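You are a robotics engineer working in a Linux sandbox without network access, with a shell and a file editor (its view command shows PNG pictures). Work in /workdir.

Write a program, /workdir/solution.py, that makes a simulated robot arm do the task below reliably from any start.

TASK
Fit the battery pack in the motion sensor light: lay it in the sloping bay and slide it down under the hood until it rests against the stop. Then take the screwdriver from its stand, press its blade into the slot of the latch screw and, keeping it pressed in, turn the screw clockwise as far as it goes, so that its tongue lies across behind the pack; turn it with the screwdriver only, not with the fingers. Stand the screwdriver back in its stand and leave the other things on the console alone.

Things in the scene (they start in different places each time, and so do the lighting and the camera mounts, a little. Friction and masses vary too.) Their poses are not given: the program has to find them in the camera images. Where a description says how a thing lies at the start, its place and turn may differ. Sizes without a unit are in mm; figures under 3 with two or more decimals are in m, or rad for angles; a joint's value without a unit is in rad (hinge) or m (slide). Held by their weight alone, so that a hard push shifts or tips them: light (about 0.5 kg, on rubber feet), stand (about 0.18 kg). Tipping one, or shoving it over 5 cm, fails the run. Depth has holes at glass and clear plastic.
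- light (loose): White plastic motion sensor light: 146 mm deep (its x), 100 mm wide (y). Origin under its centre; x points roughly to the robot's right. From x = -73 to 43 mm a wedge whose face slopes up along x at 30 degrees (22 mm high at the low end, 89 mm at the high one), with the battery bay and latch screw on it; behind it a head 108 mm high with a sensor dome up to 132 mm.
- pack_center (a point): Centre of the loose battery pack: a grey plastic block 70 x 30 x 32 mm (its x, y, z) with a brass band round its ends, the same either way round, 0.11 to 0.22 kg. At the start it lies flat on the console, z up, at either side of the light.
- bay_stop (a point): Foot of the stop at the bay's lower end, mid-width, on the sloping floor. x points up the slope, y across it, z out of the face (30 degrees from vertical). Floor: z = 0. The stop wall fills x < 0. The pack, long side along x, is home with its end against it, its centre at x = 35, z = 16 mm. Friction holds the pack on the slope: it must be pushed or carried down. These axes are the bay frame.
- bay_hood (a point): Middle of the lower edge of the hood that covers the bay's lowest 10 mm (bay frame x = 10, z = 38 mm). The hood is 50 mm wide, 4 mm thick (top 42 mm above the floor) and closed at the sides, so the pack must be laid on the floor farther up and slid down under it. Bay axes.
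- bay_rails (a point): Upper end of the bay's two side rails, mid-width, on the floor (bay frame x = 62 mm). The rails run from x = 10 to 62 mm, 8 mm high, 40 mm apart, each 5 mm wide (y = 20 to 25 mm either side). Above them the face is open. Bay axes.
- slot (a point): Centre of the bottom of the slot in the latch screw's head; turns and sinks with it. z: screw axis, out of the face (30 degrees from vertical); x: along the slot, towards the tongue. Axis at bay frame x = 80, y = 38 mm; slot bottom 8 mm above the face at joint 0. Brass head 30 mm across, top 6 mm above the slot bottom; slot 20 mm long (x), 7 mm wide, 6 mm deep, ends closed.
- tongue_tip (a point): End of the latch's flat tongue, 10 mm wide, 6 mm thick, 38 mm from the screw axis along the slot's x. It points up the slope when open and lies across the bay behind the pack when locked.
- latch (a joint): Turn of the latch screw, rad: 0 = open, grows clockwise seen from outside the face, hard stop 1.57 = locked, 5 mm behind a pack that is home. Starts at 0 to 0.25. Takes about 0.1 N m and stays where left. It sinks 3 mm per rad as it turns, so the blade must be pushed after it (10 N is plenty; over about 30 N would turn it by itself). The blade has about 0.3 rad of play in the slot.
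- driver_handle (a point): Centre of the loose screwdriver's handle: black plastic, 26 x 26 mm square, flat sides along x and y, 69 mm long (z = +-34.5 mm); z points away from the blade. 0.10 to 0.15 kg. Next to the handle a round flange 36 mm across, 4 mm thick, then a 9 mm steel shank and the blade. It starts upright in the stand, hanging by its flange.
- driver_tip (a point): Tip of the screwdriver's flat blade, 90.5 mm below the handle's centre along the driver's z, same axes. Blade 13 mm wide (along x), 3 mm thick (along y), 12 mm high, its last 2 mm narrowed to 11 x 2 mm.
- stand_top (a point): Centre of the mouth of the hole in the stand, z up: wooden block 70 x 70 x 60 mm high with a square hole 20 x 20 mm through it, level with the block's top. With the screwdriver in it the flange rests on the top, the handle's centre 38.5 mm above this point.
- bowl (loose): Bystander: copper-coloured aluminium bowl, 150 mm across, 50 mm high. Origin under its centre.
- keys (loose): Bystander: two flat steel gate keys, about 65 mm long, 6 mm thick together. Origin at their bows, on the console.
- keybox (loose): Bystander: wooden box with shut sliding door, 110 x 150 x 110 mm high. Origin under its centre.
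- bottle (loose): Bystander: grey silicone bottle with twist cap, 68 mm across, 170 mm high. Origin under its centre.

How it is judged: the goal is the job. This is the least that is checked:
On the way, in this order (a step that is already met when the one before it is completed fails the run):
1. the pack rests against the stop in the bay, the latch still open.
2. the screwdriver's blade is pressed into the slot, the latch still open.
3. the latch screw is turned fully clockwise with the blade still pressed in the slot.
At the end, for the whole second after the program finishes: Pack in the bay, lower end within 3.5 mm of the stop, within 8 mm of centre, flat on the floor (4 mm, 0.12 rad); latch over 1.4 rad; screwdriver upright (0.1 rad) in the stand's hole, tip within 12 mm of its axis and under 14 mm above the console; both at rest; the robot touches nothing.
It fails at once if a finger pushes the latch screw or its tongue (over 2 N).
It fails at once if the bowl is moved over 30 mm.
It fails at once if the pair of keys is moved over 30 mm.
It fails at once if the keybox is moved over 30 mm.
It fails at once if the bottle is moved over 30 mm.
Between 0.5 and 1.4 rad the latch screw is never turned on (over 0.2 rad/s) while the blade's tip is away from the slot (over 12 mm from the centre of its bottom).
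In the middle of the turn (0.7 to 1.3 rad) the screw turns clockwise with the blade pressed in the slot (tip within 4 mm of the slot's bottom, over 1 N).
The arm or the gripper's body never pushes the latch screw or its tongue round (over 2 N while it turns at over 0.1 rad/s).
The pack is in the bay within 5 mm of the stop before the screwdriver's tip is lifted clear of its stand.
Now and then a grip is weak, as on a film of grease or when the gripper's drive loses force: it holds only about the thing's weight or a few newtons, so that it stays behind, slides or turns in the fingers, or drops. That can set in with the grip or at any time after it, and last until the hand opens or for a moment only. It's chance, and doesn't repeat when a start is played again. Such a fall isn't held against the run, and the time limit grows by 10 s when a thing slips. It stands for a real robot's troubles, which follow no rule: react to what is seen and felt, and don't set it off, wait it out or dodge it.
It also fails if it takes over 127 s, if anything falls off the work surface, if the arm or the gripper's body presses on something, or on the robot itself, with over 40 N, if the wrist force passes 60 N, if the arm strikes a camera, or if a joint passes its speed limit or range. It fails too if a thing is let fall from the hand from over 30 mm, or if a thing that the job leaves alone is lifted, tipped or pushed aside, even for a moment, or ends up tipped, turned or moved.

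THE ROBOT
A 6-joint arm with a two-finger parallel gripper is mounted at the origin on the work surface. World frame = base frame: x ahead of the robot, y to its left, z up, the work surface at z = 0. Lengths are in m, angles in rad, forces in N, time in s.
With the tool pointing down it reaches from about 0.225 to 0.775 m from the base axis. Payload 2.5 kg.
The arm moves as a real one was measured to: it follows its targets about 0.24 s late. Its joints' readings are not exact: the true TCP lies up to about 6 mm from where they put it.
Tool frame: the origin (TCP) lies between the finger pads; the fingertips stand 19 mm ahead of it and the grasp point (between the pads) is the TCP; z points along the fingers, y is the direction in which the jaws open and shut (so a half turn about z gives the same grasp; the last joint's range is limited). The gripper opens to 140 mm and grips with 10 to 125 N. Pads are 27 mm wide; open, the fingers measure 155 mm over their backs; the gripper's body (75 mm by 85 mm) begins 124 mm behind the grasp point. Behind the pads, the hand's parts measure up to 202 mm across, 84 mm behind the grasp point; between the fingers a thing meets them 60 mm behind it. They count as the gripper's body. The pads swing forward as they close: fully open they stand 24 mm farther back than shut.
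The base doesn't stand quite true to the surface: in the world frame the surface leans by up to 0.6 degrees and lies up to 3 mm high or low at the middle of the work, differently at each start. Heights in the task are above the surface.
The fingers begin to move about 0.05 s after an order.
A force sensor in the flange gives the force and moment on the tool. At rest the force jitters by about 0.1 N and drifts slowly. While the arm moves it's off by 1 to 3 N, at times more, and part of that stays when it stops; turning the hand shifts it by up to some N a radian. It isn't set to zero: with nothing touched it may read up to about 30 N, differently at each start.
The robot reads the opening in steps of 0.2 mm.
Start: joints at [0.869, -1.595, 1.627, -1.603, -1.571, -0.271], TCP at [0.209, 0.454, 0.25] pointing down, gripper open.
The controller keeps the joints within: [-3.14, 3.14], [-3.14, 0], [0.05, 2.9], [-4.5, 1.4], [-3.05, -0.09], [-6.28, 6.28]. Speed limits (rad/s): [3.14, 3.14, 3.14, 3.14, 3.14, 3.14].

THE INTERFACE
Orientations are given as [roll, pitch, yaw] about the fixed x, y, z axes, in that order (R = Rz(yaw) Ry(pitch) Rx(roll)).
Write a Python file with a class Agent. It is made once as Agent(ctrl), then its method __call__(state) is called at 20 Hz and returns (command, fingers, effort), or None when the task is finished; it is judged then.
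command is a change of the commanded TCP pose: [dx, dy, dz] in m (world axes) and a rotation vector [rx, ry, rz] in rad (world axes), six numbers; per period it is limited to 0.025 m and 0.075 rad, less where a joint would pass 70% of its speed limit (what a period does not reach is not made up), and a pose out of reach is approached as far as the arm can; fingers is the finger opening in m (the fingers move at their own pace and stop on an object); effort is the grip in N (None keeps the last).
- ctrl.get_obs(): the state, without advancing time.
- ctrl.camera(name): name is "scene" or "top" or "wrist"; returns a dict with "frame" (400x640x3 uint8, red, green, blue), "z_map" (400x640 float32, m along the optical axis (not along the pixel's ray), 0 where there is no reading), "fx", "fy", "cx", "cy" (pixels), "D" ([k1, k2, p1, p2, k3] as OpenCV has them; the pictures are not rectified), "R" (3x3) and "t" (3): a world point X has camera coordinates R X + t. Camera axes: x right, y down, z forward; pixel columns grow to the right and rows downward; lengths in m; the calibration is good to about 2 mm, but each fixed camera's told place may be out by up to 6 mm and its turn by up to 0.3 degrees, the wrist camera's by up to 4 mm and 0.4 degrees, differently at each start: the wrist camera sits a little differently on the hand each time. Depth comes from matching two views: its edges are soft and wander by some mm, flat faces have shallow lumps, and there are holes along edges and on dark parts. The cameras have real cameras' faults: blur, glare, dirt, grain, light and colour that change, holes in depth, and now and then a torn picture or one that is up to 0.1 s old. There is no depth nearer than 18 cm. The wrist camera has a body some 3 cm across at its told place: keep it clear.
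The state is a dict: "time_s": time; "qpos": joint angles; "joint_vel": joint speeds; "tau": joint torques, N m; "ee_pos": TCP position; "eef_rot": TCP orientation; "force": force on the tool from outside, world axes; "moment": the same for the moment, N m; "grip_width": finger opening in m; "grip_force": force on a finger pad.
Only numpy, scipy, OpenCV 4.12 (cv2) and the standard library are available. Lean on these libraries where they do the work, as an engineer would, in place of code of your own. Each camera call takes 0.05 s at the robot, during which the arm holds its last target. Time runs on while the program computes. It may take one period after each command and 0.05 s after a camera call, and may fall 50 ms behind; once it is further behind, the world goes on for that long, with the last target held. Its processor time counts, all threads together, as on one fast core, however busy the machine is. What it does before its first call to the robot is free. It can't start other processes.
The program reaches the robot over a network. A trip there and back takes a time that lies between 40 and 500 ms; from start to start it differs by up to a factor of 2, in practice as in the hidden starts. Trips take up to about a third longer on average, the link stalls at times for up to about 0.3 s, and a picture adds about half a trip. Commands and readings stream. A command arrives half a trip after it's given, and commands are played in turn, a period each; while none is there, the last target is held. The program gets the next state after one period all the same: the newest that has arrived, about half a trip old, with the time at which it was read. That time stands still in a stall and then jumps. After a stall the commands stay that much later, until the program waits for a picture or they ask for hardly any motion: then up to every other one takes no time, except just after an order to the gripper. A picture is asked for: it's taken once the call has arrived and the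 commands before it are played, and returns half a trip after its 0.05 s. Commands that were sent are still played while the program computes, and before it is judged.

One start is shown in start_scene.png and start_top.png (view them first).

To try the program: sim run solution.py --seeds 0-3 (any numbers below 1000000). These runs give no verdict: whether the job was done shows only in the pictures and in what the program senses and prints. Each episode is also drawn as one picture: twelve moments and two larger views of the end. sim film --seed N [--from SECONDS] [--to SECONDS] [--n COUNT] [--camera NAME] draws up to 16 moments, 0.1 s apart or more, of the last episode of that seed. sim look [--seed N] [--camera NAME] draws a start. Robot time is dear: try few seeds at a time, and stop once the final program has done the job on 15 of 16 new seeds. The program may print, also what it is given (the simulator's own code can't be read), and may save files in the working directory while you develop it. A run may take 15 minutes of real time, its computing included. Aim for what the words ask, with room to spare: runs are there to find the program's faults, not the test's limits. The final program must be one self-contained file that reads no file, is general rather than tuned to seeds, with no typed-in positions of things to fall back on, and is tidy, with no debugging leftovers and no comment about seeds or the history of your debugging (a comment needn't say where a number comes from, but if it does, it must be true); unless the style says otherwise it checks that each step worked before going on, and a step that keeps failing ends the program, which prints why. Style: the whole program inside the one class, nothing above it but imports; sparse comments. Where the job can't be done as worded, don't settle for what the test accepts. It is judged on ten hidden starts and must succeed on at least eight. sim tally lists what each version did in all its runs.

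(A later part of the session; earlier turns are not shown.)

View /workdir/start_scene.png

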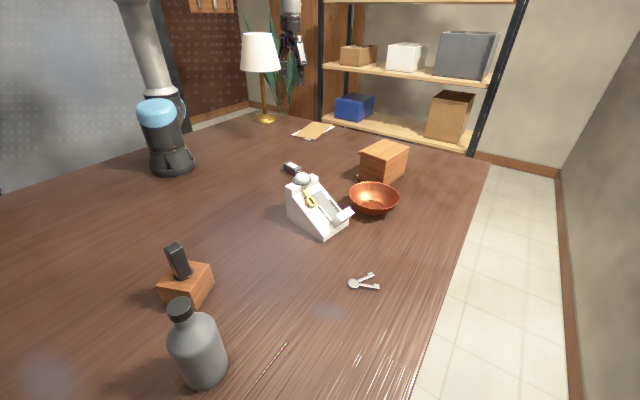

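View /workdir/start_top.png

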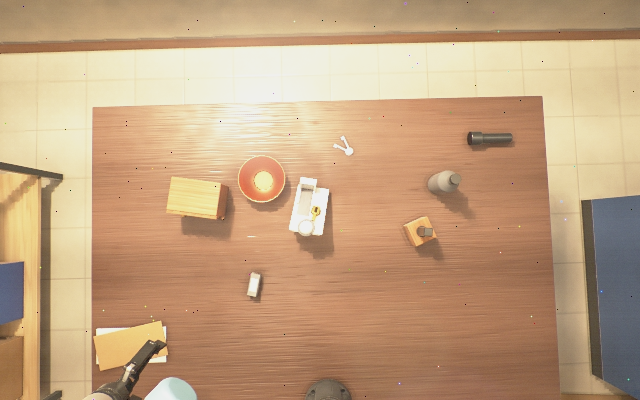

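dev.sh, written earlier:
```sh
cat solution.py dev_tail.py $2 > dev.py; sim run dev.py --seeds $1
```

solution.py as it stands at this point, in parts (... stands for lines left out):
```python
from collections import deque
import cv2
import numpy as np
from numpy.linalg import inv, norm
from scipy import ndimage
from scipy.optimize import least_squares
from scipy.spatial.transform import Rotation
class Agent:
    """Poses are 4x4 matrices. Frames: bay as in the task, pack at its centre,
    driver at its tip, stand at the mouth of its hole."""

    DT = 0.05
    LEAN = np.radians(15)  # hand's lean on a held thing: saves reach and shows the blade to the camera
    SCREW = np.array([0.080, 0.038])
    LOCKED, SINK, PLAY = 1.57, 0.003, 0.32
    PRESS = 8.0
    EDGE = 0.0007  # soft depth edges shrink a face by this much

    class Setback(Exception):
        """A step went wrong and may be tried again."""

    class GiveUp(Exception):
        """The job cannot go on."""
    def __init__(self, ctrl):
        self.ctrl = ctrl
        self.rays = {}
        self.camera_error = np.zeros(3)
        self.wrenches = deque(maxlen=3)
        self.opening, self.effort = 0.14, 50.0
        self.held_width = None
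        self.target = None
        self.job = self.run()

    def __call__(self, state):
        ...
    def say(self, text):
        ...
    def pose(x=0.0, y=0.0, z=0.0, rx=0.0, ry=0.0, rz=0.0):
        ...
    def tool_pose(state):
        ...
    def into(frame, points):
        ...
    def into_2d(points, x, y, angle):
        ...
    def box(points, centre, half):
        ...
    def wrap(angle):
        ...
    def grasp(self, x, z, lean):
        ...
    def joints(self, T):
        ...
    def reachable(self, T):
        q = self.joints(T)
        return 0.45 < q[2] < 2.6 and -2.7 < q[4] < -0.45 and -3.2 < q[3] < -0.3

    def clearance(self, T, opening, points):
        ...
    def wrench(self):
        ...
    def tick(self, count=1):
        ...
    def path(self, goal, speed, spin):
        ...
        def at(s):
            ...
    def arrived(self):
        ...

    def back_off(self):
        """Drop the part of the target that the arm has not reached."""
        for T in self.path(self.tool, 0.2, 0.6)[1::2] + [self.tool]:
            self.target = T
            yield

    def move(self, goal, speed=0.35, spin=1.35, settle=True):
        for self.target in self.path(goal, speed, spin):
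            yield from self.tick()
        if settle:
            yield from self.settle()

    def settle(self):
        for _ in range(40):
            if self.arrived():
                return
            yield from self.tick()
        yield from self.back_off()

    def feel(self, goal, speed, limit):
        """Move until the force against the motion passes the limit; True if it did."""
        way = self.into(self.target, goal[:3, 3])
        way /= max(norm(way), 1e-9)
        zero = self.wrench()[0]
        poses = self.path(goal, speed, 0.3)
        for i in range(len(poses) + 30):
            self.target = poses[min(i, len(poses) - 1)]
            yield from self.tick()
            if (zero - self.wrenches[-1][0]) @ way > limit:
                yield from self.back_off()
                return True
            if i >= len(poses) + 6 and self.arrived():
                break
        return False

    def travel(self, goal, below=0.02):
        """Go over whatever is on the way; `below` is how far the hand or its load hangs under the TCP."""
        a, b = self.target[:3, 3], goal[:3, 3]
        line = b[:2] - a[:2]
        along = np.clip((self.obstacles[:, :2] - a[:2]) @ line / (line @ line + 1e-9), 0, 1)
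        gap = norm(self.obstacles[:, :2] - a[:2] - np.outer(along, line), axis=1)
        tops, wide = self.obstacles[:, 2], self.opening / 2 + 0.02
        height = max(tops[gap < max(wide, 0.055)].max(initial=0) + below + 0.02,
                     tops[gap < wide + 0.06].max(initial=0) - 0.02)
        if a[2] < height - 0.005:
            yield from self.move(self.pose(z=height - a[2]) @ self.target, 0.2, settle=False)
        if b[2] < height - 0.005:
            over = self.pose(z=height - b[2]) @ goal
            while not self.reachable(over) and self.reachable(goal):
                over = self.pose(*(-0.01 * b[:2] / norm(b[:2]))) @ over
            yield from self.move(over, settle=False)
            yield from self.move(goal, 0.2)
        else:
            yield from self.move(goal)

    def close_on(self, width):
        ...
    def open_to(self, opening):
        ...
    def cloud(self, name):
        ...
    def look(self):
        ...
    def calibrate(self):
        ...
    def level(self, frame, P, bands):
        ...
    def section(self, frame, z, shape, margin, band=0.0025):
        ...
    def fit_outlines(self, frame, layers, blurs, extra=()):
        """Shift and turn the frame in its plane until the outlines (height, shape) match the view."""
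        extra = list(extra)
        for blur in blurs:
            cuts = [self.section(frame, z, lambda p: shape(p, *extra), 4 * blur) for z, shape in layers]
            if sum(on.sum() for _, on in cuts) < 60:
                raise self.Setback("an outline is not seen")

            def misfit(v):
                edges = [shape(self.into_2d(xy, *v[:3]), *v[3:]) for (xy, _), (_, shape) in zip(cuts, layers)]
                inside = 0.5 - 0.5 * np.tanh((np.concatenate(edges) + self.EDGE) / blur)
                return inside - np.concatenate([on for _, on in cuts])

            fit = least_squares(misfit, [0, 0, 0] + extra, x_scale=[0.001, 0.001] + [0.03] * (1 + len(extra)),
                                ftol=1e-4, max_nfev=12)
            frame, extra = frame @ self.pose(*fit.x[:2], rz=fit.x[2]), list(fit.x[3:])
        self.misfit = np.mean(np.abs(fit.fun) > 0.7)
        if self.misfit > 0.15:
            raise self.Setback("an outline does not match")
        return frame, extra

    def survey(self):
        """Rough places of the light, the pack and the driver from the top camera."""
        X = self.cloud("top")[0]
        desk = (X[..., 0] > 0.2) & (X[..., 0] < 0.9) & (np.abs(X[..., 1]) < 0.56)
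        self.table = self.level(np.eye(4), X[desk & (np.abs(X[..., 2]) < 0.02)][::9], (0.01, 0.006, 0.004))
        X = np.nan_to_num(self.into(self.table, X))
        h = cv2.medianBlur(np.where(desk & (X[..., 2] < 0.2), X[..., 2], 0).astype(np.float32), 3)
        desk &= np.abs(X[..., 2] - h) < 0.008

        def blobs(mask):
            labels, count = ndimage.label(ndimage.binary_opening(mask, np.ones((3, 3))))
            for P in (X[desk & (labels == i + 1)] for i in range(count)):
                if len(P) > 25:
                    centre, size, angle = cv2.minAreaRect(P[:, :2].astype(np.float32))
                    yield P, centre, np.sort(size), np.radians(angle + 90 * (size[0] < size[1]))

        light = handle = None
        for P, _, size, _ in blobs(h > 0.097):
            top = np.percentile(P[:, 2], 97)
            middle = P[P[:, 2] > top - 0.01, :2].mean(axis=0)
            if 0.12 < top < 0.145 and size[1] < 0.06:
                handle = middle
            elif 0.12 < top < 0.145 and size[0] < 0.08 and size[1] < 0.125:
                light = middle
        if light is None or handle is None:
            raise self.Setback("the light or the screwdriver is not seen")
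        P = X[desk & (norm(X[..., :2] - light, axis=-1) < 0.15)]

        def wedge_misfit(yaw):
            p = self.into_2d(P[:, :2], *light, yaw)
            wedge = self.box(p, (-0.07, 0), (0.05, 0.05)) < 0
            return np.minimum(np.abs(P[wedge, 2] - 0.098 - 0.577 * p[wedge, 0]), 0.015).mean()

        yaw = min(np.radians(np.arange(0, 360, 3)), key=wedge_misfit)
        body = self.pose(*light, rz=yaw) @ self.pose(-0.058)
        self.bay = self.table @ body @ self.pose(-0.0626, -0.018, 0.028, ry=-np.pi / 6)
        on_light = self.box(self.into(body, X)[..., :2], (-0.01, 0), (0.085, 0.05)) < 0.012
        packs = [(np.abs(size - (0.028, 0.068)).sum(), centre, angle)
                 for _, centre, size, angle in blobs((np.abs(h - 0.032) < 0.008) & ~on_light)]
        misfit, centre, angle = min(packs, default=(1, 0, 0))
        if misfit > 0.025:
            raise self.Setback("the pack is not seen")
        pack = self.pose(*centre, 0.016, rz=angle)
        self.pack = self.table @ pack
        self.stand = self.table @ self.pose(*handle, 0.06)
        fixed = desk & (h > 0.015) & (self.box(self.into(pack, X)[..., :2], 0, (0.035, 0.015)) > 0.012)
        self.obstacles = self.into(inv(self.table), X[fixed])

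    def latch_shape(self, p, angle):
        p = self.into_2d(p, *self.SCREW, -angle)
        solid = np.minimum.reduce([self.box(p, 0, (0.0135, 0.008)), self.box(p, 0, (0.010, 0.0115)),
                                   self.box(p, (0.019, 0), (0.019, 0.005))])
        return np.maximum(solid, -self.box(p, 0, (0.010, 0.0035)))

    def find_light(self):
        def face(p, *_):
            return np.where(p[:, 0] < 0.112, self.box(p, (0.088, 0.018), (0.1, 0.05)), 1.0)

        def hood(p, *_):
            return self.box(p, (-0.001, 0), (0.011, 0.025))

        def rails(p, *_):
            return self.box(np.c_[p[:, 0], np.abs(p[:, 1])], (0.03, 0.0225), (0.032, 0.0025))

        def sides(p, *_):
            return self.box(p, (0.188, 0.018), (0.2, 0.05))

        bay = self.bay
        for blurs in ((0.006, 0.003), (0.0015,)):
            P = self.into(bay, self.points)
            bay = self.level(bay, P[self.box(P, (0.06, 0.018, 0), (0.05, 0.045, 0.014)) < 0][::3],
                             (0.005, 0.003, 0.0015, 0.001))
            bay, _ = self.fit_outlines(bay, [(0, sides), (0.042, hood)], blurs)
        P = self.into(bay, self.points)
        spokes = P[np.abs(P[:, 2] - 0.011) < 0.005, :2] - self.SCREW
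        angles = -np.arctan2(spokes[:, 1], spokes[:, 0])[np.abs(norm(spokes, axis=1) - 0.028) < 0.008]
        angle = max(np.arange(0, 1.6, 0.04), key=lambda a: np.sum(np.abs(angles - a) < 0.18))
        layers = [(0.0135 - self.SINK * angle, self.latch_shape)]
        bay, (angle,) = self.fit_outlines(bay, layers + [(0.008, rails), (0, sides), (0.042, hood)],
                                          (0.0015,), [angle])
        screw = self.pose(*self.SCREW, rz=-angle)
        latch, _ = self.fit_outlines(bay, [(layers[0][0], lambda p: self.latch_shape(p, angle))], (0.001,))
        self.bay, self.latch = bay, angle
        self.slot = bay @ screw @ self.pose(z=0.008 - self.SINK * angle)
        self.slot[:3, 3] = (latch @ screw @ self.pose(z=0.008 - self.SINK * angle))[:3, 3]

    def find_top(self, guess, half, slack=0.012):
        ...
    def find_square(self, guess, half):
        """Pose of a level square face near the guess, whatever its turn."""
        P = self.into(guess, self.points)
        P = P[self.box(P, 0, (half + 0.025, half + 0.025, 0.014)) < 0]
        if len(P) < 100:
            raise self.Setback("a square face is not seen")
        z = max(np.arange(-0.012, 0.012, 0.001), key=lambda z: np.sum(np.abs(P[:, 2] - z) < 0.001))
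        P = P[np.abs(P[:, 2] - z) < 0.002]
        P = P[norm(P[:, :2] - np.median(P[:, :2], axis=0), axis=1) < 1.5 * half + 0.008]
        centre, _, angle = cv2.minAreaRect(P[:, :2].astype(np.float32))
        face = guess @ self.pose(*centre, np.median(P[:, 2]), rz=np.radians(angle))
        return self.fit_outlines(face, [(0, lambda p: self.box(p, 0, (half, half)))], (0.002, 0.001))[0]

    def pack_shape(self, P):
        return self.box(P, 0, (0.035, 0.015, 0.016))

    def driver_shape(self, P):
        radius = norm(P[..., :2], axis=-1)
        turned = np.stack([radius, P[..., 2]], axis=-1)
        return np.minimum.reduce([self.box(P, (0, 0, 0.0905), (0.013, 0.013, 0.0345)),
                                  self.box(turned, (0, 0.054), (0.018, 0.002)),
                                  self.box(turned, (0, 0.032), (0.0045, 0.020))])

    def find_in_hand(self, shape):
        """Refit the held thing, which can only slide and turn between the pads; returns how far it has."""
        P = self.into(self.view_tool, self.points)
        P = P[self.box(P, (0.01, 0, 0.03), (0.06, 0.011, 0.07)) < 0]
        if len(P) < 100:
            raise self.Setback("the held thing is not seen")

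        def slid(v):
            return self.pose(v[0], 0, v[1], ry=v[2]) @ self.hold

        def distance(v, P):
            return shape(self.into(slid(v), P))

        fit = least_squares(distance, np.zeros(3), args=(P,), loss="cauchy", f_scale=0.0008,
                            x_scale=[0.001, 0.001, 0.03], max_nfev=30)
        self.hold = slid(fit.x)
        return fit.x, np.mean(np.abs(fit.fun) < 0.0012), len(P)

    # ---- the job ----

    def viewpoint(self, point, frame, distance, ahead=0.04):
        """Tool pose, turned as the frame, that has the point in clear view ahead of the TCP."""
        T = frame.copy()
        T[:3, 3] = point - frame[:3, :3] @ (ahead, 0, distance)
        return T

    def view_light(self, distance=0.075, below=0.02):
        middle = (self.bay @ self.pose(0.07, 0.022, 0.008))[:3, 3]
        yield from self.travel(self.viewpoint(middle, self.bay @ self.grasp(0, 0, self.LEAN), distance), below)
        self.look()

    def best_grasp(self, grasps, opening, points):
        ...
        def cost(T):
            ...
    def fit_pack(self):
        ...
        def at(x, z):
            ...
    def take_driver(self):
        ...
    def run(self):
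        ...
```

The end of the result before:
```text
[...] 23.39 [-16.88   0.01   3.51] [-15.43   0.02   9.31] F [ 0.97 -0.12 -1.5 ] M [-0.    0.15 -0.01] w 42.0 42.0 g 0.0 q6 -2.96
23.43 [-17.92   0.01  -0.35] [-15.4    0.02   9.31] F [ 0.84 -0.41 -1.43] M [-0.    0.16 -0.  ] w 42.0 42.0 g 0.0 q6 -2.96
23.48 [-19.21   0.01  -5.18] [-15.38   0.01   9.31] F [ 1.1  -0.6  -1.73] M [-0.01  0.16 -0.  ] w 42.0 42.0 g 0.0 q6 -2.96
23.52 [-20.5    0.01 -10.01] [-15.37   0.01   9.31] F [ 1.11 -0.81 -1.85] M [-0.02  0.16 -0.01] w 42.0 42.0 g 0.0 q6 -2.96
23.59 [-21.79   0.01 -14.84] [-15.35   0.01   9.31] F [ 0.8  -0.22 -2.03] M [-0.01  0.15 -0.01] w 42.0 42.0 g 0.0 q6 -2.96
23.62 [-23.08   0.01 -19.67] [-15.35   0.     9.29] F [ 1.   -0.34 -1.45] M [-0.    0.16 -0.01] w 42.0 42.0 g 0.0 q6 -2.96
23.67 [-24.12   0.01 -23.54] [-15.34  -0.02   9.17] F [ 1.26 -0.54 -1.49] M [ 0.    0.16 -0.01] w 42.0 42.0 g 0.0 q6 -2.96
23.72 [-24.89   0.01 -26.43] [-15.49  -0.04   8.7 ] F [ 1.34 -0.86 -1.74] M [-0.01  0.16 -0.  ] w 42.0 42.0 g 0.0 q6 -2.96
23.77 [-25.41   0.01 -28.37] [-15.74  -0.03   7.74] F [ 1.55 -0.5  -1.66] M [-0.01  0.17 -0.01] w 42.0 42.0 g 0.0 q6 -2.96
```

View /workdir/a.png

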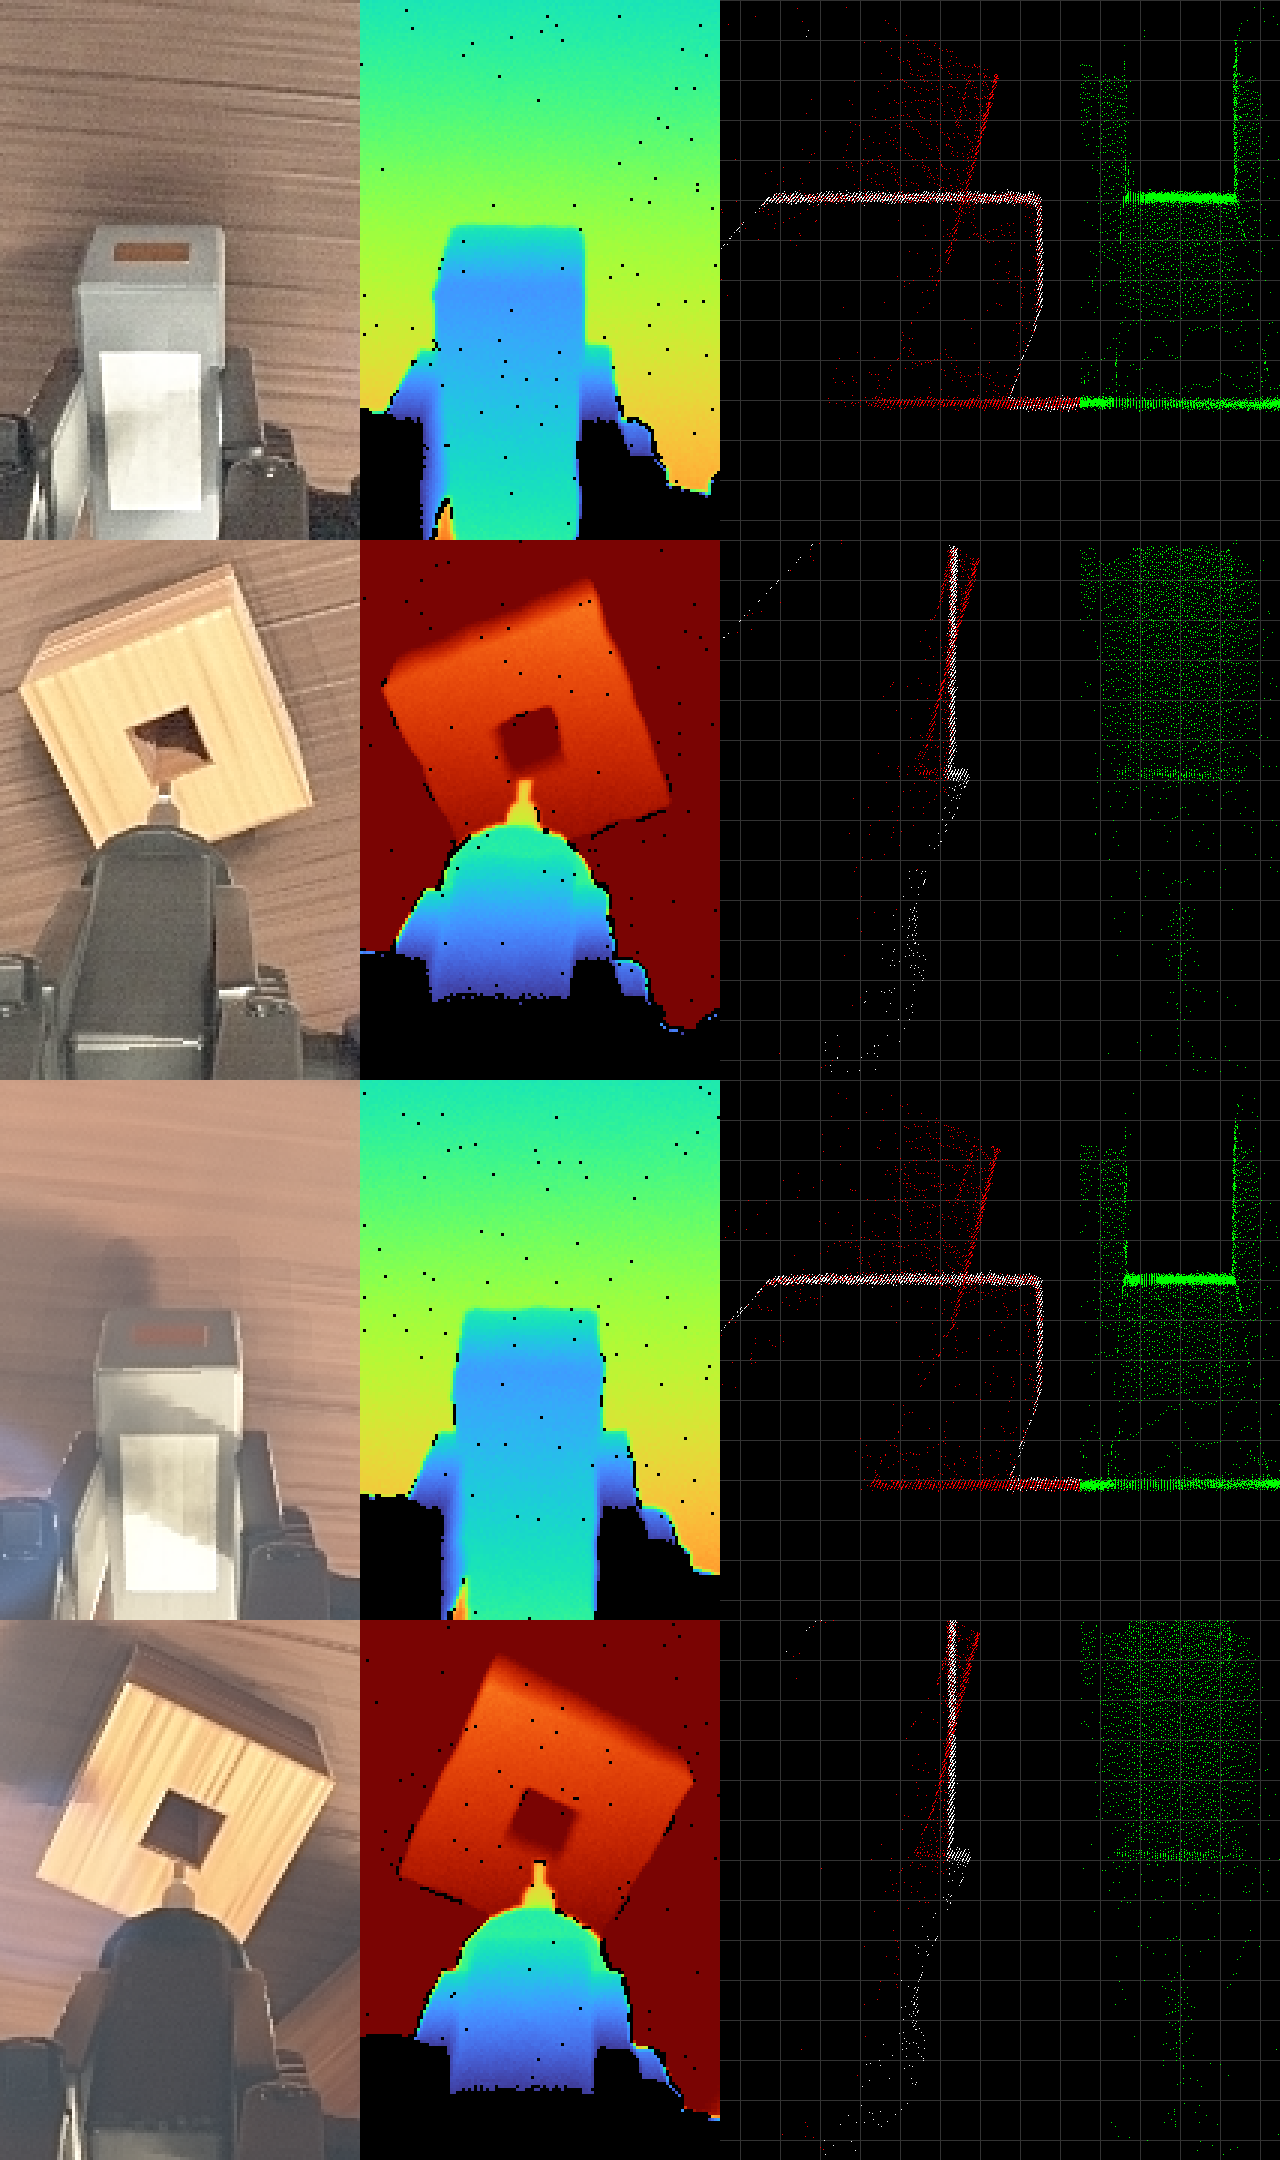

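```bash
cd /workdir; python3 - <<'E'
s=open('solution.py').read()
def rep(a,b):
    global s
    assert s.count(a)==1,a
    s=s.replace(a,b)
def between(a,b,new):
    global s
    i=s.index(a); j=s.index(b,i) if b else len(s)
    s=s[:i]+new+s[j:]
rep("PRESS = 8.0\n","PRESS = 9.0\n    STIFFNESS = 8000.0  # N/m, of the arm against a firm thing\n")
rep("""        self.target = None
""","""        self.target = None
        self.light_known = False
        self.random = np.random.default_rng(0)
""")
rep("""        return 0.45 < q[2] < 2.6 and -2.7 < q[4] < -0.45 and -3.2 < q[3] < -0.3
""","""        wrist_radius = norm((T[:3, 3] - 0.325 * T[:3, 2])[:2])
        return 0.45 < q[2] < 2.55 and -3.9 < q[3] < -0.4 and -2.75 < q[4] < -0.4 and wrist_radius > 0.24
""")
between("    def move(self","    def travel(",'''    def move(self, goal, speed=0.35, spin=1.35, settle=True):
        zero = self.wrench()[0]
        for self.target in self.path(goal, speed, spin):
            yield from self.tick()
            if norm(self.wrenches[-1][0] - zero) > 22:
                yield from self.back_off()
                raise self.Setback("the hand ran into something")
        if settle:
            yield from self.settle()

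    def settle(self):
        for _ in range(40):
            if self.arrived():
                return
            yield from self.tick()
        yield from self.back_off()

    def feel(self, goal, limit, lead=0.003):
        """Creep to the goal, never far ahead of the arm; True if a force over the limit stops it."""
        way = self.into(self.target, goal[:3, 3])
        way /= max(norm(way), 1e-9)
        zero = self.wrench()[0]
        poses = deque(self.path(goal, 2.2 * lead, 0.3))
        waited = 0
        while waited < 30:
            if poses and self.into(self.tool, self.target[:3, 3]) @ way < lead:
                self.target, waited = poses.popleft(), 0
            waited += 1
            yield from self.tick()
            if (zero - self.wrenches[-1][0]) @ way > limit:
                yield from self.back_off()
                return True
            if not poses and norm(self.tool[:3, 3] - goal[:3, 3]) < 0.0003:
                return False
        yield from self.back_off()
        return True

    def shifted(self, frame, height):
        """The present target, moved along the frame's z."""
        return self.pose(*(height * frame[:3, 2])) @ self.target

''')
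rep("""            while not self.reachable(over) and self.reachable(goal):
""","""            for _ in range(10):
                if self.joints(over)[2] > 0.45:
                    break
""")
rep("""        def face(p, *_):
            return np.where(p[:, 0] < 0.112, self.box(p, (0.088, 0.018), (0.1, 0.05)), 1.0)

""","")
rep("""        self.misfit = np.mean(np.abs(fit.fun) > 0.7)
        if self.misfit > 0.15:""","""        if np.mean(np.abs(fit.fun) > 0.7) > 0.18:""")
rep("""        X = self.cloud("top")[0]
        desk = (X[..., 0] > 0.2) & (X[..., 0] < 0.9) & (np.abs(X[..., 1]) < 0.56)
        self.table = self.level(np.eye(4), X[desk & (np.abs(X[..., 2]) < 0.02)][::9], (0.01, 0.006, 0.004))
        X = np.nan_to_num(self.into(self.table, X))
        h = cv2.medianBlur(np.where(desk & (X[..., 2] < 0.2), X[..., 2], 0).astype(np.float32), 3)
        desk &= np.abs(X[..., 2] - h) < 0.008

        def blobs(mask):
            labels, count = ndimage.label(ndimage.binary_opening(mask, np.ones((3, 3))))
            for P in (X[desk & (labels == i + 1)] for i in range(count)):
                if len(P) > 25:
                    centre, size, angle = cv2.minAreaRect(P[:, :2].astype(np.float32))
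                    yield P, centre, np.sort(size), np.radians(angle + 90 * (size[0] < size[1]))

        light = handle = None
        for P, _, size, _ in blobs(h > 0.097):
""","""        X, h, desk = self.height_map()
        light = handle = None
        for P, _, size, _ in self.blobs(X, desk, h > 0.097):
""")
rep("in blobs((np.abs(h","in self.blobs(X, desk, (np.abs(h")
rep("""    def survey(self):
""","""    def height_map(self):
        \"\"\"The top camera's points in the table's frame, their smoothed heights, and which to trust.\"\"\"
        X = self.cloud("top")[0]
        desk = (X[..., 0] > 0.2) & (X[..., 0] < 0.9) & (np.abs(X[..., 1]) < 0.56)
        self.table = self.level(np.eye(4), X[desk & (np.abs(X[..., 2]) < 0.02)][::9], (0.01, 0.006, 0.004))
        X = np.nan_to_num(self.into(self.table, X))
        h = cv2.medianBlur(np.where(desk & (X[..., 2] < 0.2), X[..., 2], 0).astype(np.float32), 3)
        return X, h, desk & (np.abs(X[..., 2] - h) < 0.008)

    @staticmethod
    def rectangle(P):
        \"\"\"Centre, sorted sides and direction of the long side of the rectangle round the points.\"\"\"
        centre, size, angle = cv2.minAreaRect(P[:, :2].astype(np.float32))
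        return centre, np.sort(size), np.radians(angle + 90 * (size[0] < size[1]))

    def blobs(self, X, trusted, mask):
        labels, count = ndimage.label(ndimage.binary_opening(mask, np.ones((3, 3))))
        for P in (X[trusted & (labels == i + 1)] for i in range(count)):
            if len(P) > 25:
                yield P, *self.rectangle(P)

    def survey(self):
""")
rep("""        centre, _, angle = cv2.minAreaRect(P[:, :2].astype(np.float32))
        face = guess @ self.pose(*centre, np.median(P[:, 2]), rz=np.radians(angle))
""","""        centre, _, angle = self.rectangle(P)
        face = guess @ self.pose(*centre, np.median(P[:, 2]), rz=angle)
""")
between("        fixed = desk &","    def latch_shape",'''        is_pack = self.box(self.into(pack, X)[..., :2], 0, (0.035, 0.015)) < 0.012
        self.obstacles = self.into(inv(self.table), X[desk & (h > 0.015) & ~is_pack])
        self.bare_heights = ndimage.maximum_filter(np.where(is_pack, 0, h), 3)

''')
rep("""        self.bay, self.latch = bay, angle
""","""        self.bay, self.latch, self.light_known = bay, angle, True
""")
between("    def pack_shape","    def driver_shape",'''    def find_fallen(self, near, half):
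        """Pose of the upper face of a thing that lies in any way near the point."""
        P = self.points[self.box(self.points, near, (0.05, 0.05, 0.03)) < 0]
        P = P[(self.into(self.table, P)[:, 2] > 0.016) & (self.light_shape(self.into(self.bay, P)) > 0.003)]
        for _ in range(3):
            if len(P) < 150:
                break
            a, b, c = P[self.random.integers(len(P), size=(3, 200))]
            normals = np.cross(b - a, c - a)
            normals *= np.sign(normals[:, 2:]) / (norm(normals, axis=1, keepdims=True) + 1e-12)
            on = (np.abs(P @ normals.T - np.sum(a * normals, axis=1)) < 0.0012) & (normals[:, 2] > 0.65)
            best = on.sum(axis=0).argmax()
            face, P = P[on[:, best]], P[~on[:, best]]
            if len(face) < 150:
                break
            frame = self.pose(*np.median(face, axis=0), *Rotation.align_vectors([normals[best]], [[0, 0, 1]])[0].as_rotvec())
            x, y = np.linalg.svd(np.cov(self.into(frame, face)[:, :2].T))[0][:, 0]
            try:
                return self.find_top(frame @ self.pose(rz=np.arctan2(y, x)), half, 0.005)
            except self.Setback:
                continue
        raise self.Setback("the fallen thing is not made out")

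    def light_shape(self, P):
        return np.minimum.reduce([self.box(P, (0.055, 0.018, -0.043), (0.07, 0.05, 0.057)),
                                  self.box(P, (-0.001, 0, 0.021), (0.011, 0.025, 0.021)),
                                  self.box(P, (0.152, 0.018, -0.03), (0.03, 0.05, 0.063))])

    def pack_shape(self, P):
        return self.box(P, 0, (0.035, 0.015, 0.016))

''')
between("    def find_in_hand","    # ---- the job",'''    def slipped(self, shape):
        """Refit the held thing, which can only slide and turn between the pads; True if it has."""
        P = self.into(self.view_tool, self.points)
        P = P[self.box(P, (0.015, 0, 0.03), (0.065, 0.011, 0.07)) < 0]
        P = P[:: 1 + len(P) // 2500]
        if len(P) < 100:
            raise self.Setback("the held thing is not seen")

        def slid(v):
            return self.pose(ry=v[2]) @ self.pose(v[0], 0, v[1]) @ self.hold

        def distance(v, P):
            return shape(self.into(slid(v), P))

        def refine(v):
            return least_squares(distance, v, args=(P,), loss="cauchy", f_scale=0.0008,
                                 x_scale=[0.001, 0.001, 0.03], max_nfev=20)

        starts = [(x, z, a) for x in (-0.008, 0, 0.008) for z in np.arange(0, 0.05, 0.006)
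                  for a in np.arange(-1.05, 1.1, 0.15)]
        rough = min(starts, key=lambda v: np.minimum(np.abs(distance(v, P[::10])), 0.005).sum())
        fit = min(refine(np.zeros(3)), refine(rough), key=lambda f: f.cost)
        if np.sum(np.abs(fit.fun) < 0.0012) < 0.25 * len(P):
            raise self.Setback("the held thing is not made out")
        self.hold = slid(fit.x)
        return norm(fit.x[:2]) > 0.003 or abs(fit.x[2]) > 0.06

    def blade_is_across(self):
        """Whether the held driver's blade lies along the jaws' direction: its handle does not tell."""
        driver = self.view_tool @ self.hold
        P, eye = self.into(driver, self.points), self.into(driver, self.eye)
        P = P[norm(P, axis=1) < 0.25]
        met = eye + (P - eye) * (eye[0] / (eye[0] - P[:, :1]))
        wings = (np.abs(np.abs(met[:, 1]) - 0.004) < 0.0012) & (np.abs(met[:, 2] - 0.006) < 0.004)
        return wings.any() and np.mean(norm(P - met, axis=1)[wings] < 0.012) > 0.5

''')
between("    def view_light(",None,'''    def view_light(self):
        distance, ahead, below = (0.125, 0.05, 0.09) if self.held_width else (0.075, 0.04, 0.02)
        middle = (self.bay @ self.pose(0.07, 0.022, 0.008))[:3, 3]
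        yield from self.travel(self.viewpoint(middle, self.bay @ self.grasp(0, 0, self.LEAN), distance, ahead), below)
        self.look()

    def view_from_above(self, point, distance=0.125):
        """Look down on the point, turning the hand as little as may be."""
        yaw = np.arctan2(self.target[1, 0], self.target[0, 0])
        yield from self.travel(self.viewpoint(point, self.pose(rz=yaw) @ self.grasp(0, 0, 0), distance, 0.05))
        self.look()

    def best_way(self, ways, grasp, opening, points):
        """Of a thing's equal poses, one in which the hand reaches it, is clear and turns little."""
        def cost(way):
            turn = Rotation.from_matrix((inv(self.target) @ way @ grasp)[:3, :3]).magnitude()
            return turn + 400 * max(0, 0.02 - self.clearance(way @ grasp, opening, points))

        ways = [way for way in ways if self.reachable(way @ grasp) and self.clearance(way @ grasp, opening, points) > 0]
        if not ways:
            raise self.Setback("the hand cannot get at it")
        return min(ways, key=cost)

    def obstacles_round(self, point, radius):
        return self.obstacles[norm(self.obstacles[:, :2] - point[:2], axis=1) > radius]

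    def search(self, name, half):
        """Find a dropped thing: from the top camera with the arm aside, then from close by."""
        self.opening = 0.07
        yield from self.travel(self.aside)
        X, h, desk = self.height_map()
        new = h > self.bare_heights + 0.012
        if name == "screwdriver":
            new &= self.box(self.into(inv(self.table) @ self.pack, X), 0, (0.035, 0.015, 0.016)) > 0.008
        found = [P for P, *_ in self.blobs(X, desk, new)]
        if not found:
            raise self.Setback(f"the {name} is nowhere to be seen")
        near = self.into(inv(self.table), np.median(max(found, key=len), axis=0))
        yield from self.view_from_above(near)
        return self.find_fallen(near, half)

    def pick(self, thing, grasp, width, approach):
        self.opening = width + 0.022
        yield from self.move(self.pose(*(approach[:3])) @ thing @ grasp, 0.2)
        yield from self.move(thing @ grasp, 0.08)
        yield from self.close_on(width)
        self.hold = inv(grasp)

    def prepare(self):
        self.aside = self.start
        yield from self.travel(self.aside)
        self.survey()
        yield from self.view_light()
        self.calibrate()
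        self.find_light()

    # ---- the pack ----

    def pack_in_bay(self):
        """The pack's distance from the stop if it lies flat between the rails, else None."""
        T = inv(self.bay) @ self.pack
        flat = abs(T[2, 3] - 0.016) < 0.003 and T[2, 2] > 0.997 and abs(T[1, 0]) < 0.2
        return T[0, 3] - 0.035 if flat and abs(T[1, 3]) < 0.007 and 0.03 < T[0, 3] < 0.09 else None

    def pack_on_light(self):
        return self.light_shape(self.into(self.bay, self.pack[:3, 3])) < 0.025 and self.pack[2, 3] > 0.04

    def locate_pack(self):
        top, half = self.pack @ self.pose(z=0.016), (0.035, 0.015)
        if self.pack_on_light():
            self.opening = 0.1
            yield from self.view_light()
            self.find_light()
        else:
            self.opening = 0.07
            pack = self.best_way([self.pack, self.pack @ self.pose(rz=np.pi)], self.grasp(0, 0, self.LEAN), 0.052,
                                 self.obstacles)
            yield from self.travel(self.viewpoint(top[:3, 3], pack @ self.grasp(0, 0, 0), 0.095))
            self.look()
        try:
            top = self.find_top(top, half)
        except self.Setback:
            try:
                top = self.find_fallen(top[:3, 3], half)
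            except self.Setback:
                top = yield from self.search("pack", half)
        self.pack = top @ self.pose(z=-0.016)

    def put_pack_back(self):
        """Set the held pack down where it first lay, to be gripped anew."""
        place = self.pack_place
        if norm((self.target @ self.hold - place)[:2, 3]) > 0.03:
            yield from self.travel(place @ self.pose(z=0.04) @ self.grasp(0, 0, self.LEAN), 0.06)
        corners = np.array([(x, 0, z) for x in (-0.035, 0.035) for z in (-0.016, 0.016)])
        gap = self.into(inv(inv(place) @ self.target @ self.hold), corners)[:, 2].min() + 0.016
        yield from self.move(self.shifted(place, min(0, 0.008 - gap)), 0.06)
        yield from self.feel(self.shifted(place, -0.01), 3)
        self.pack = place
        yield from self.open_to(0.052)

    def take_pack(self):
        on_light = self.pack_on_light()
        near_latch = on_light and self.into(self.bay, self.pack[:3, 3])[0] > 0.045
        grasp = self.grasp(-0.002, 0.005 if near_latch else -0.0005, self.LEAN)
        ways = [self.pack, self.pack @ self.pose(rz=np.pi)]
        if self.pack_in_bay() is not None:
            pack = max(ways, key=lambda way: way[:3, 0] @ self.bay[:3, 0])
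        else:
            pack = self.best_way(ways, grasp, 0.052, self.obstacles_round(self.pack[:3, 3], 0.05 * on_light))
        if not on_light:
            self.pack_place = pack
        yield from self.pick(pack, grasp, 0.030, 0.04 * pack[:3, 2])

    def fit_pack(self):
        def at(gap, height):
            return self.bay @ self.pose(0.035 + gap, 0, 0.016 + height) @ inv(self.hold)

        if self.held_width:
            yield from self.put_pack_back()
        yield from self.locate_pack()
        gap = self.pack_in_bay()
        if gap is not None and gap < 0.002:
            return
        yield from self.take_pack()
        if gap is None:
            yield from self.move(self.shifted(self.table, 0.02), 0.08)
            self.look()
            if self.slipped(self.pack_shape):
                raise self.Setback("the pack slipped as it was lifted")
            yield from self.travel(at(0.016, 0.05), 0.05)
            self.pack = self.bay @ self.pose(0.051, 0, 0.016)
            self.look()
            if self.slipped(self.pack_shape) and not (self.reachable(at(0, 0)) and at(0, 0)[:3, 2] @ self.bay[:3, 2] < -0.8):
                raise self.Setback("the pack turned in the fingers")
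            gap = 0.016
            yield from self.move(at(gap, 0.012), 0.08)
            yield from self.feel(at(gap, 0.001), 4, 0.004)
        else:
            yield from self.move(at(gap, 0.001), 0.03)
        yield from self.feel(at(-0.002, 0.001), 2.5, 0.004)
        self.pack = self.tool @ self.hold
        yield from self.settle()
        yield from self.open_to(0.042)
        yield from self.move(self.shifted(self.bay, 0.04), 0.12, settle=False)
        yield from self.locate_pack()
        gap = self.pack_in_bay()
        if gap is None or gap > 0.002:
            raise self.Setback("the pack is not against the stop")
        self.say(f"pack is in, {gap * 1e3:.1f} mm from the stop")

    # ---- the screwdriver ----

    def find_stand(self):
        self.stand = self.find_top(self.find_square(self.stand, 0.035), (0.035, 0.035))

    def locate_driver(self):
        """The driver's pose in its stand; if it is not there it is fetched and stood in it."""
        self.opening = 0.07
        yield from self.view_from_above(self.stand[:3, 3])
        self.find_stand()
        P = self.into(self.stand, self.points)
        if np.sum(self.box(P, (0, 0, 0.06), (0.025, 0.025, 0.03)) < 0) < 100:
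            yield from self.fetch_driver()
            yield from self.stand_driver()
            self.opening = 0.07
            yield from self.view_from_above(self.stand[:3, 3])
            self.find_stand()
        driver = self.find_square(self.stand @ self.pose(z=0.073), 0.013) @ self.pose(z=-0.125)
        if norm(self.into(self.stand, driver[:3, 3]) - (0, 0, -0.052)) > 0.01:
            raise self.Setback("the screwdriver is not standing in its hole")
        return driver

    def fetch_driver(self):
        """Pick up the fallen driver with the hand leaning far towards its handle's end."""
        face = yield from self.search("screwdriver", (0.0345, 0.013))
        P = self.points[norm(self.points - face[:3, 3], axis=1) < 0.1]
        ways = [face @ self.pose(rz=a) @ self.pose(z=-0.013, ry=-np.pi / 2) @ self.pose(z=-0.0905 + s)
                for a in (0, np.pi) for s in (-0.004, -0.002, 0, 0.002, 0.004)]
        driver = max(ways, key=lambda way: np.sum(np.abs(self.driver_shape(self.into(way, P))) < 0.0015))
        others = self.obstacles_round(face[:3, 3], 0.03)
        for lean in np.radians((60, 75, 90, 45)):
            grasp = self.grasp(-0.002, 0.078, lean)
            if self.reachable(driver @ grasp) and self.clearance(driver @ grasp, 0.048, others) > 0.003:
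                break
        else:
            raise self.Setback("the hand cannot get at the screwdriver")
        yield from self.travel(self.pose(z=0.07) @ driver @ grasp)
        yield from self.pick(driver, grasp, 0.026, -0.04 * (driver @ grasp)[:3, 2])
        self.driver_place = None
        yield from self.move(self.shifted(self.table, 0.04), 0.08)

    def take_driver(self):
        driver = yield from self.locate_driver()
        grasp = self.grasp(-0.007, 0.0635, self.LEAN)
        driver = self.best_way([driver @ self.pose(rz=k * np.pi / 2) for k in range(4)], grasp, 0.048,
                               self.obstacles_round(driver[:3, 3], 0.06))
        yield from self.pick(driver, grasp, 0.026, 0.075 * driver[:3, 2])
        yield from self.move(self.shifted(driver, 0.09), 0.12)
        self.look()
        if self.slipped(self.driver_shape):
            raise self.Setback("the screwdriver slipped as it was lifted")
        self.blade_turn = np.pi / 2 * self.blade_is_across()

    def stand_driver(self):
        def at(height):
            return self.stand @ self.pose(z=height, rz=yaw) @ inv(self.hold)

        ways = [self.stand @ self.pose(z=-0.052, rz=a) for a in np.radians(np.arange(0, 360, 15))]
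        way = inv(self.stand) @ self.best_way(ways, inv(self.hold), 0.048, self.obstacles_round(self.stand[:3, 3], 0.06))
        yaw = np.arctan2(way[1, 0], way[0, 0])
        yield from self.travel(at(0.035), norm(self.hold[:3, 3]) + 0.005)
        self.look()
        self.slipped(self.driver_shape)
        yield from self.move(at(0.004), 0.08)
        if (yield from self.feel(at(-0.005), 4)):
            yield from self.move(at(0.035), 0.08)
            self.look()
            self.find_stand()
            raise self.Setback("the blade missed the stand's hole")
        yield from self.move(at(-0.046), 0.06)
        yield from self.feel(at(-0.054), 2.5)
        yield from self.open_to(0.05)
        yield from self.move(self.shifted(self.stand, 0.08), 0.15, settle=False)

    def turn_screw(self):
        def at(depth, turn):
            T = slot @ self.pose(z=-depth)
            T[:3, :3] = lean[:3, :3] @ T[:3, :3]
            return T @ self.pose(rz=self.blade_turn - turn) @ inv(self.hold)

        def load():
            """Force along the screw, and torque about it from the moment round the flange-to-tip line."""
            force, moment = self.wrenches[-1] - zero
            arm = self.hold[:3, 3] + (0, 0, 0.225)
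            return force @ self.hold[:3, 2], moment @ arm / (arm @ self.hold[:3, 2])

        slot, left = self.slot, self.LOCKED - self.latch
        full = left + self.PLAY
        inward = np.cross(slot[:3, 3], (0, 0, 1))
        # A far light is only reached with the driver leaning a little towards the robot.
        for angle in np.radians(np.arange(0, 19, 2)):
            lean = self.pose(0, 0, 0, *(angle * inward / norm(inward)))
            if all(self.reachable(at(-0.012, turn)) for turn in np.linspace(0, full + 0.15, 6)):
                break
        else:
            raise self.GiveUp("the latch screw is out of reach")
        hover = at(-0.04, 0)
        yield from self.travel(hover if self.reachable(hover) else self.pose(z=0.035) @ at(-0.012, 0), 0.09)
        self.look()
        if self.slipped(self.driver_shape):
            raise self.Setback("the screwdriver slipped on the way")
        yield from self.move(at(-0.011, 0), 0.08)
        yield from self.tick(3)
        zero = self.wrench()
        self.light_known = False
        touched = yield from self.feel(at(0.004, 0), 3)
        depth = -self.into(slot, (self.target @ self.hold)[:3, 3])[2]
        if touched and depth > -0.0035:
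            bottom = depth = depth + (self.PRESS - 3) / self.STIFFNESS
            turn = 0.0
            for i in range(400):
                force, torque = load()
                if i > 14 and force > 3:
                    turn += self.DT * np.interp(turn, (full - 0.35, full - 0.1), (0.6, 0.15))
                if i > 10:
                    depth += 0.04 * np.clip(self.PRESS - force, -10, 6) / self.STIFFNESS
                self.target = at(depth + self.SINK * np.clip(turn - self.PLAY, 0, left), turn)
                yield from self.tick()
                if torque > (0.22 if turn > full - 0.15 else 0.5) or turn > full + 0.25 or abs(depth - bottom) > 0.006:
                    break
            yield from self.tick(6)
            self.dbg = (np.degrees(angle), bottom, depth, turn, full, zero, slot, self.hold)
            self.say(self.dbg[:5])
            yield from self.move(at(depth + self.SINK * left - 0.0005, turn - 0.25), 0.02, 0.6, settle=False)
        else:
            self.say("the blade did not find the slot")
        yield from self.move(self.shifted(slot, 0.016), 0.05, settle=False)
        yield from self.move(self.shifted(self.table, 0.03), 0.15, settle=False)

    def lock_latch(self):
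        if self.held_width:
            yield from self.stand_driver()
        if not self.light_known:
            yield from self.view_light()
            self.find_light()
        if self.latch > 1.5:
            return
        yield from self.take_driver()
        for _ in range(2):
            yield from self.turn_screw()
            yield from self.view_light()
            self.find_light()
            if self.latch > 1.5:
                self.say(f"latch is locked, at {self.latch:.2f} rad")
                return
            if self.slipped(self.driver_shape):
                break
        raise self.Setback(f"the latch only stands at {self.latch:.2f} rad")

    def stow_driver(self):
        if self.held_width:
            yield from self.stand_driver()
        yield from self.locate_driver()
        self.say("screwdriver is back in its stand")

    def run(self):
        self.start = self.target
        for step, tries in ((self.prepare, 3), (self.fit_pack, 6), (self.lock_latch, 5), (self.stow_driver, 4)):
            for _ in range(tries):
                try:
                    yield from step()
                    break
                except self.Setback as trouble:
                    self.say(f"{step.__name__}: {trouble}")
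                    if not self.held_width:
                        yield from self.open_to(max(self.opening, 0.045))
            else:
                raise self.GiveUp(f"{step.__name__} keeps failing")
''')
open('solution.py','w').write(s)
E
sh dev.sh 1-2
```

```text
seed 1: stopped at 0.00 s: the program stopped with an error, or used up its computing time (0.0 s)
  peaks (forces smoothed over 0.04 s; joint_speed as a share of its limit): {'wrist_N': 0.0, 'joint_speed': 0.0}
  printed:
    Traceback (most recent call last):
      File "/workdir/dev.py", line 875, in __call__
        if r is None or (st['time_s']>125 and not hasattr(s,'sv')): s.sv=1; s.save()
                                                                            ~~~~~~^^
      File "/workdir/dev.py", line 868, in save
        n='/workdir/data/r_%d.pkl'%int(abs(s.ctrl.pics[0][2]['t'][0])*1e5); print(n)
                                           ~~~~~~~~~~~^^^
    IndexError: list index out of range
    Traceback (most recent call last):
      File "/workdir/dev.py", line 871, in __call__
        try: r=super().__call__(st)
               ~~~~~~~~~~~~~~~~^^^^
      File "/workdir/dev.py", line 49, in __call__
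        next(self.job)
        ~~~~^^^^^^^^^^
      File "/workdir/dev.py", line 845, in run
        yield from step()
      File "/workdir/dev.py", line 585, in prepare
        yield from self.travel(self.aside)
      File "/workdir/dev.py", line 223, in travel
        along = np.clip((self.obstacles[:, :2] - a[:2]) @ line / (line @ line + 1e-9), 0, 1)
                         ^^^^^^^^^^^^^^
    AttributeError: 'Agent' object has no attribute 'obstacles'
seed 2: stopped at 0.00 s: the program stopped with an error, or used up its computing time (0.0 s)
  peaks (forces smoothed over 0.04 s; joint_speed as a share of its limit): {'wrist_N': 0.0, 'joint_speed': 0.0}
  printed:
    Traceback (most recent call last):
      File "/workdir/dev.py", line 875, in __call__
        if r is None or (st['time_s']>125 and not hasattr(s,'sv')): s.sv=1; s.save()
                                                                            ~~~~~~^^
      File "/workdir/dev.py", line 868, in save
        n='/workdir/data/r_%d.pkl'%int(abs(s.ctrl.pics[0][2]['t'][0])*1e5); print(n)
                                           ~~~~~~~~~~~^^^
    IndexError: list index out of range
    Traceback (most recent call last):
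      File "/workdir/dev.py", line 871, in __call__
        try: r=super().__call__(st)
               ~~~~~~~~~~~~~~~~^^^^
      File "/workdir/dev.py", line 49, in __call__
        next(self.job)
        ~~~~^^^^^^^^^^
      File "/workdir/dev.py", line 845, in run
        yield from step()
      File "/workdir/dev.py", line 585, in prepare
        yield from self.travel(self.aside)
      File "/workdir/dev.py", line 223, in travel
        along = np.clip((self.obstacles[:, :2] - a[:2]) @ line / (line @ line + 1e-9), 0, 1)
                         ^^^^^^^^^^^^^^
    AttributeError: 'Agent' object has no attribute 'obstacles'
2 run
```

```bash
cd /workdir; python3 - <<'E'
s=open('solution.py').read()
s=s.replace("""        self.aside = self.start
        yield from self.travel(self.aside)
        self.survey()""","""        if self.target is not self.aside:
            yield from self.travel(self.aside)
        self.survey()""").replace("self.start = self.target","self.aside = self.target")
open('solution.py','w').write(s)
E
sh dev.sh 1-2
```

```text
seed 1: ran (69.64 s, 2.56 s of it while the program computed)
  peaks (forces smoothed over 0.04 s; joint_speed as a share of its limit): {'wrist_N': 16.04, 'joint_speed': 0.54}
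  printed:
    [ 25.0 s] pack is in, 0.4 mm from the stop
    [ 49.1 s] (np.float64(4.0), np.float64(0.0010536011242829727), np.float64(0.0011197046505012896), np.float64(2.0265431044942344), np.float64(1.7757495110051666))
    [ 53.8 s] latch is locked, at 1.58 rad
    [ 67.4 s] screwdriver is back in its stand
    /workdir/data/r_3275.pkl
seed 2: ran (67.74 s, 2.51 s of it while the program computed)
  peaks (forces smoothed over 0.04 s; joint_speed as a share of its limit): {'wrist_N': 13.53, 'joint_speed': 0.52}
  printed:
    [ 23.6 s] pack is in, 0.1 mm from the stop
    [ 47.6 s] (np.float64(6.000000000000001), np.float64(0.001186411553227189), np.float64(0.0014968089173113903), np.float64(1.957990203643457), np.float64(1.7043107453287842))
    [ 52.2 s] latch is locked, at 1.57 rad
    [ 65.6 s] screwdriver is back in its stand
    /workdir/data/r_427.pkl
seed 1 drawn, picture: /workdir/pics/film_18_1.png
seed 2 drawn, picture: /workdir/pics/film_18_2.png
2 run
```

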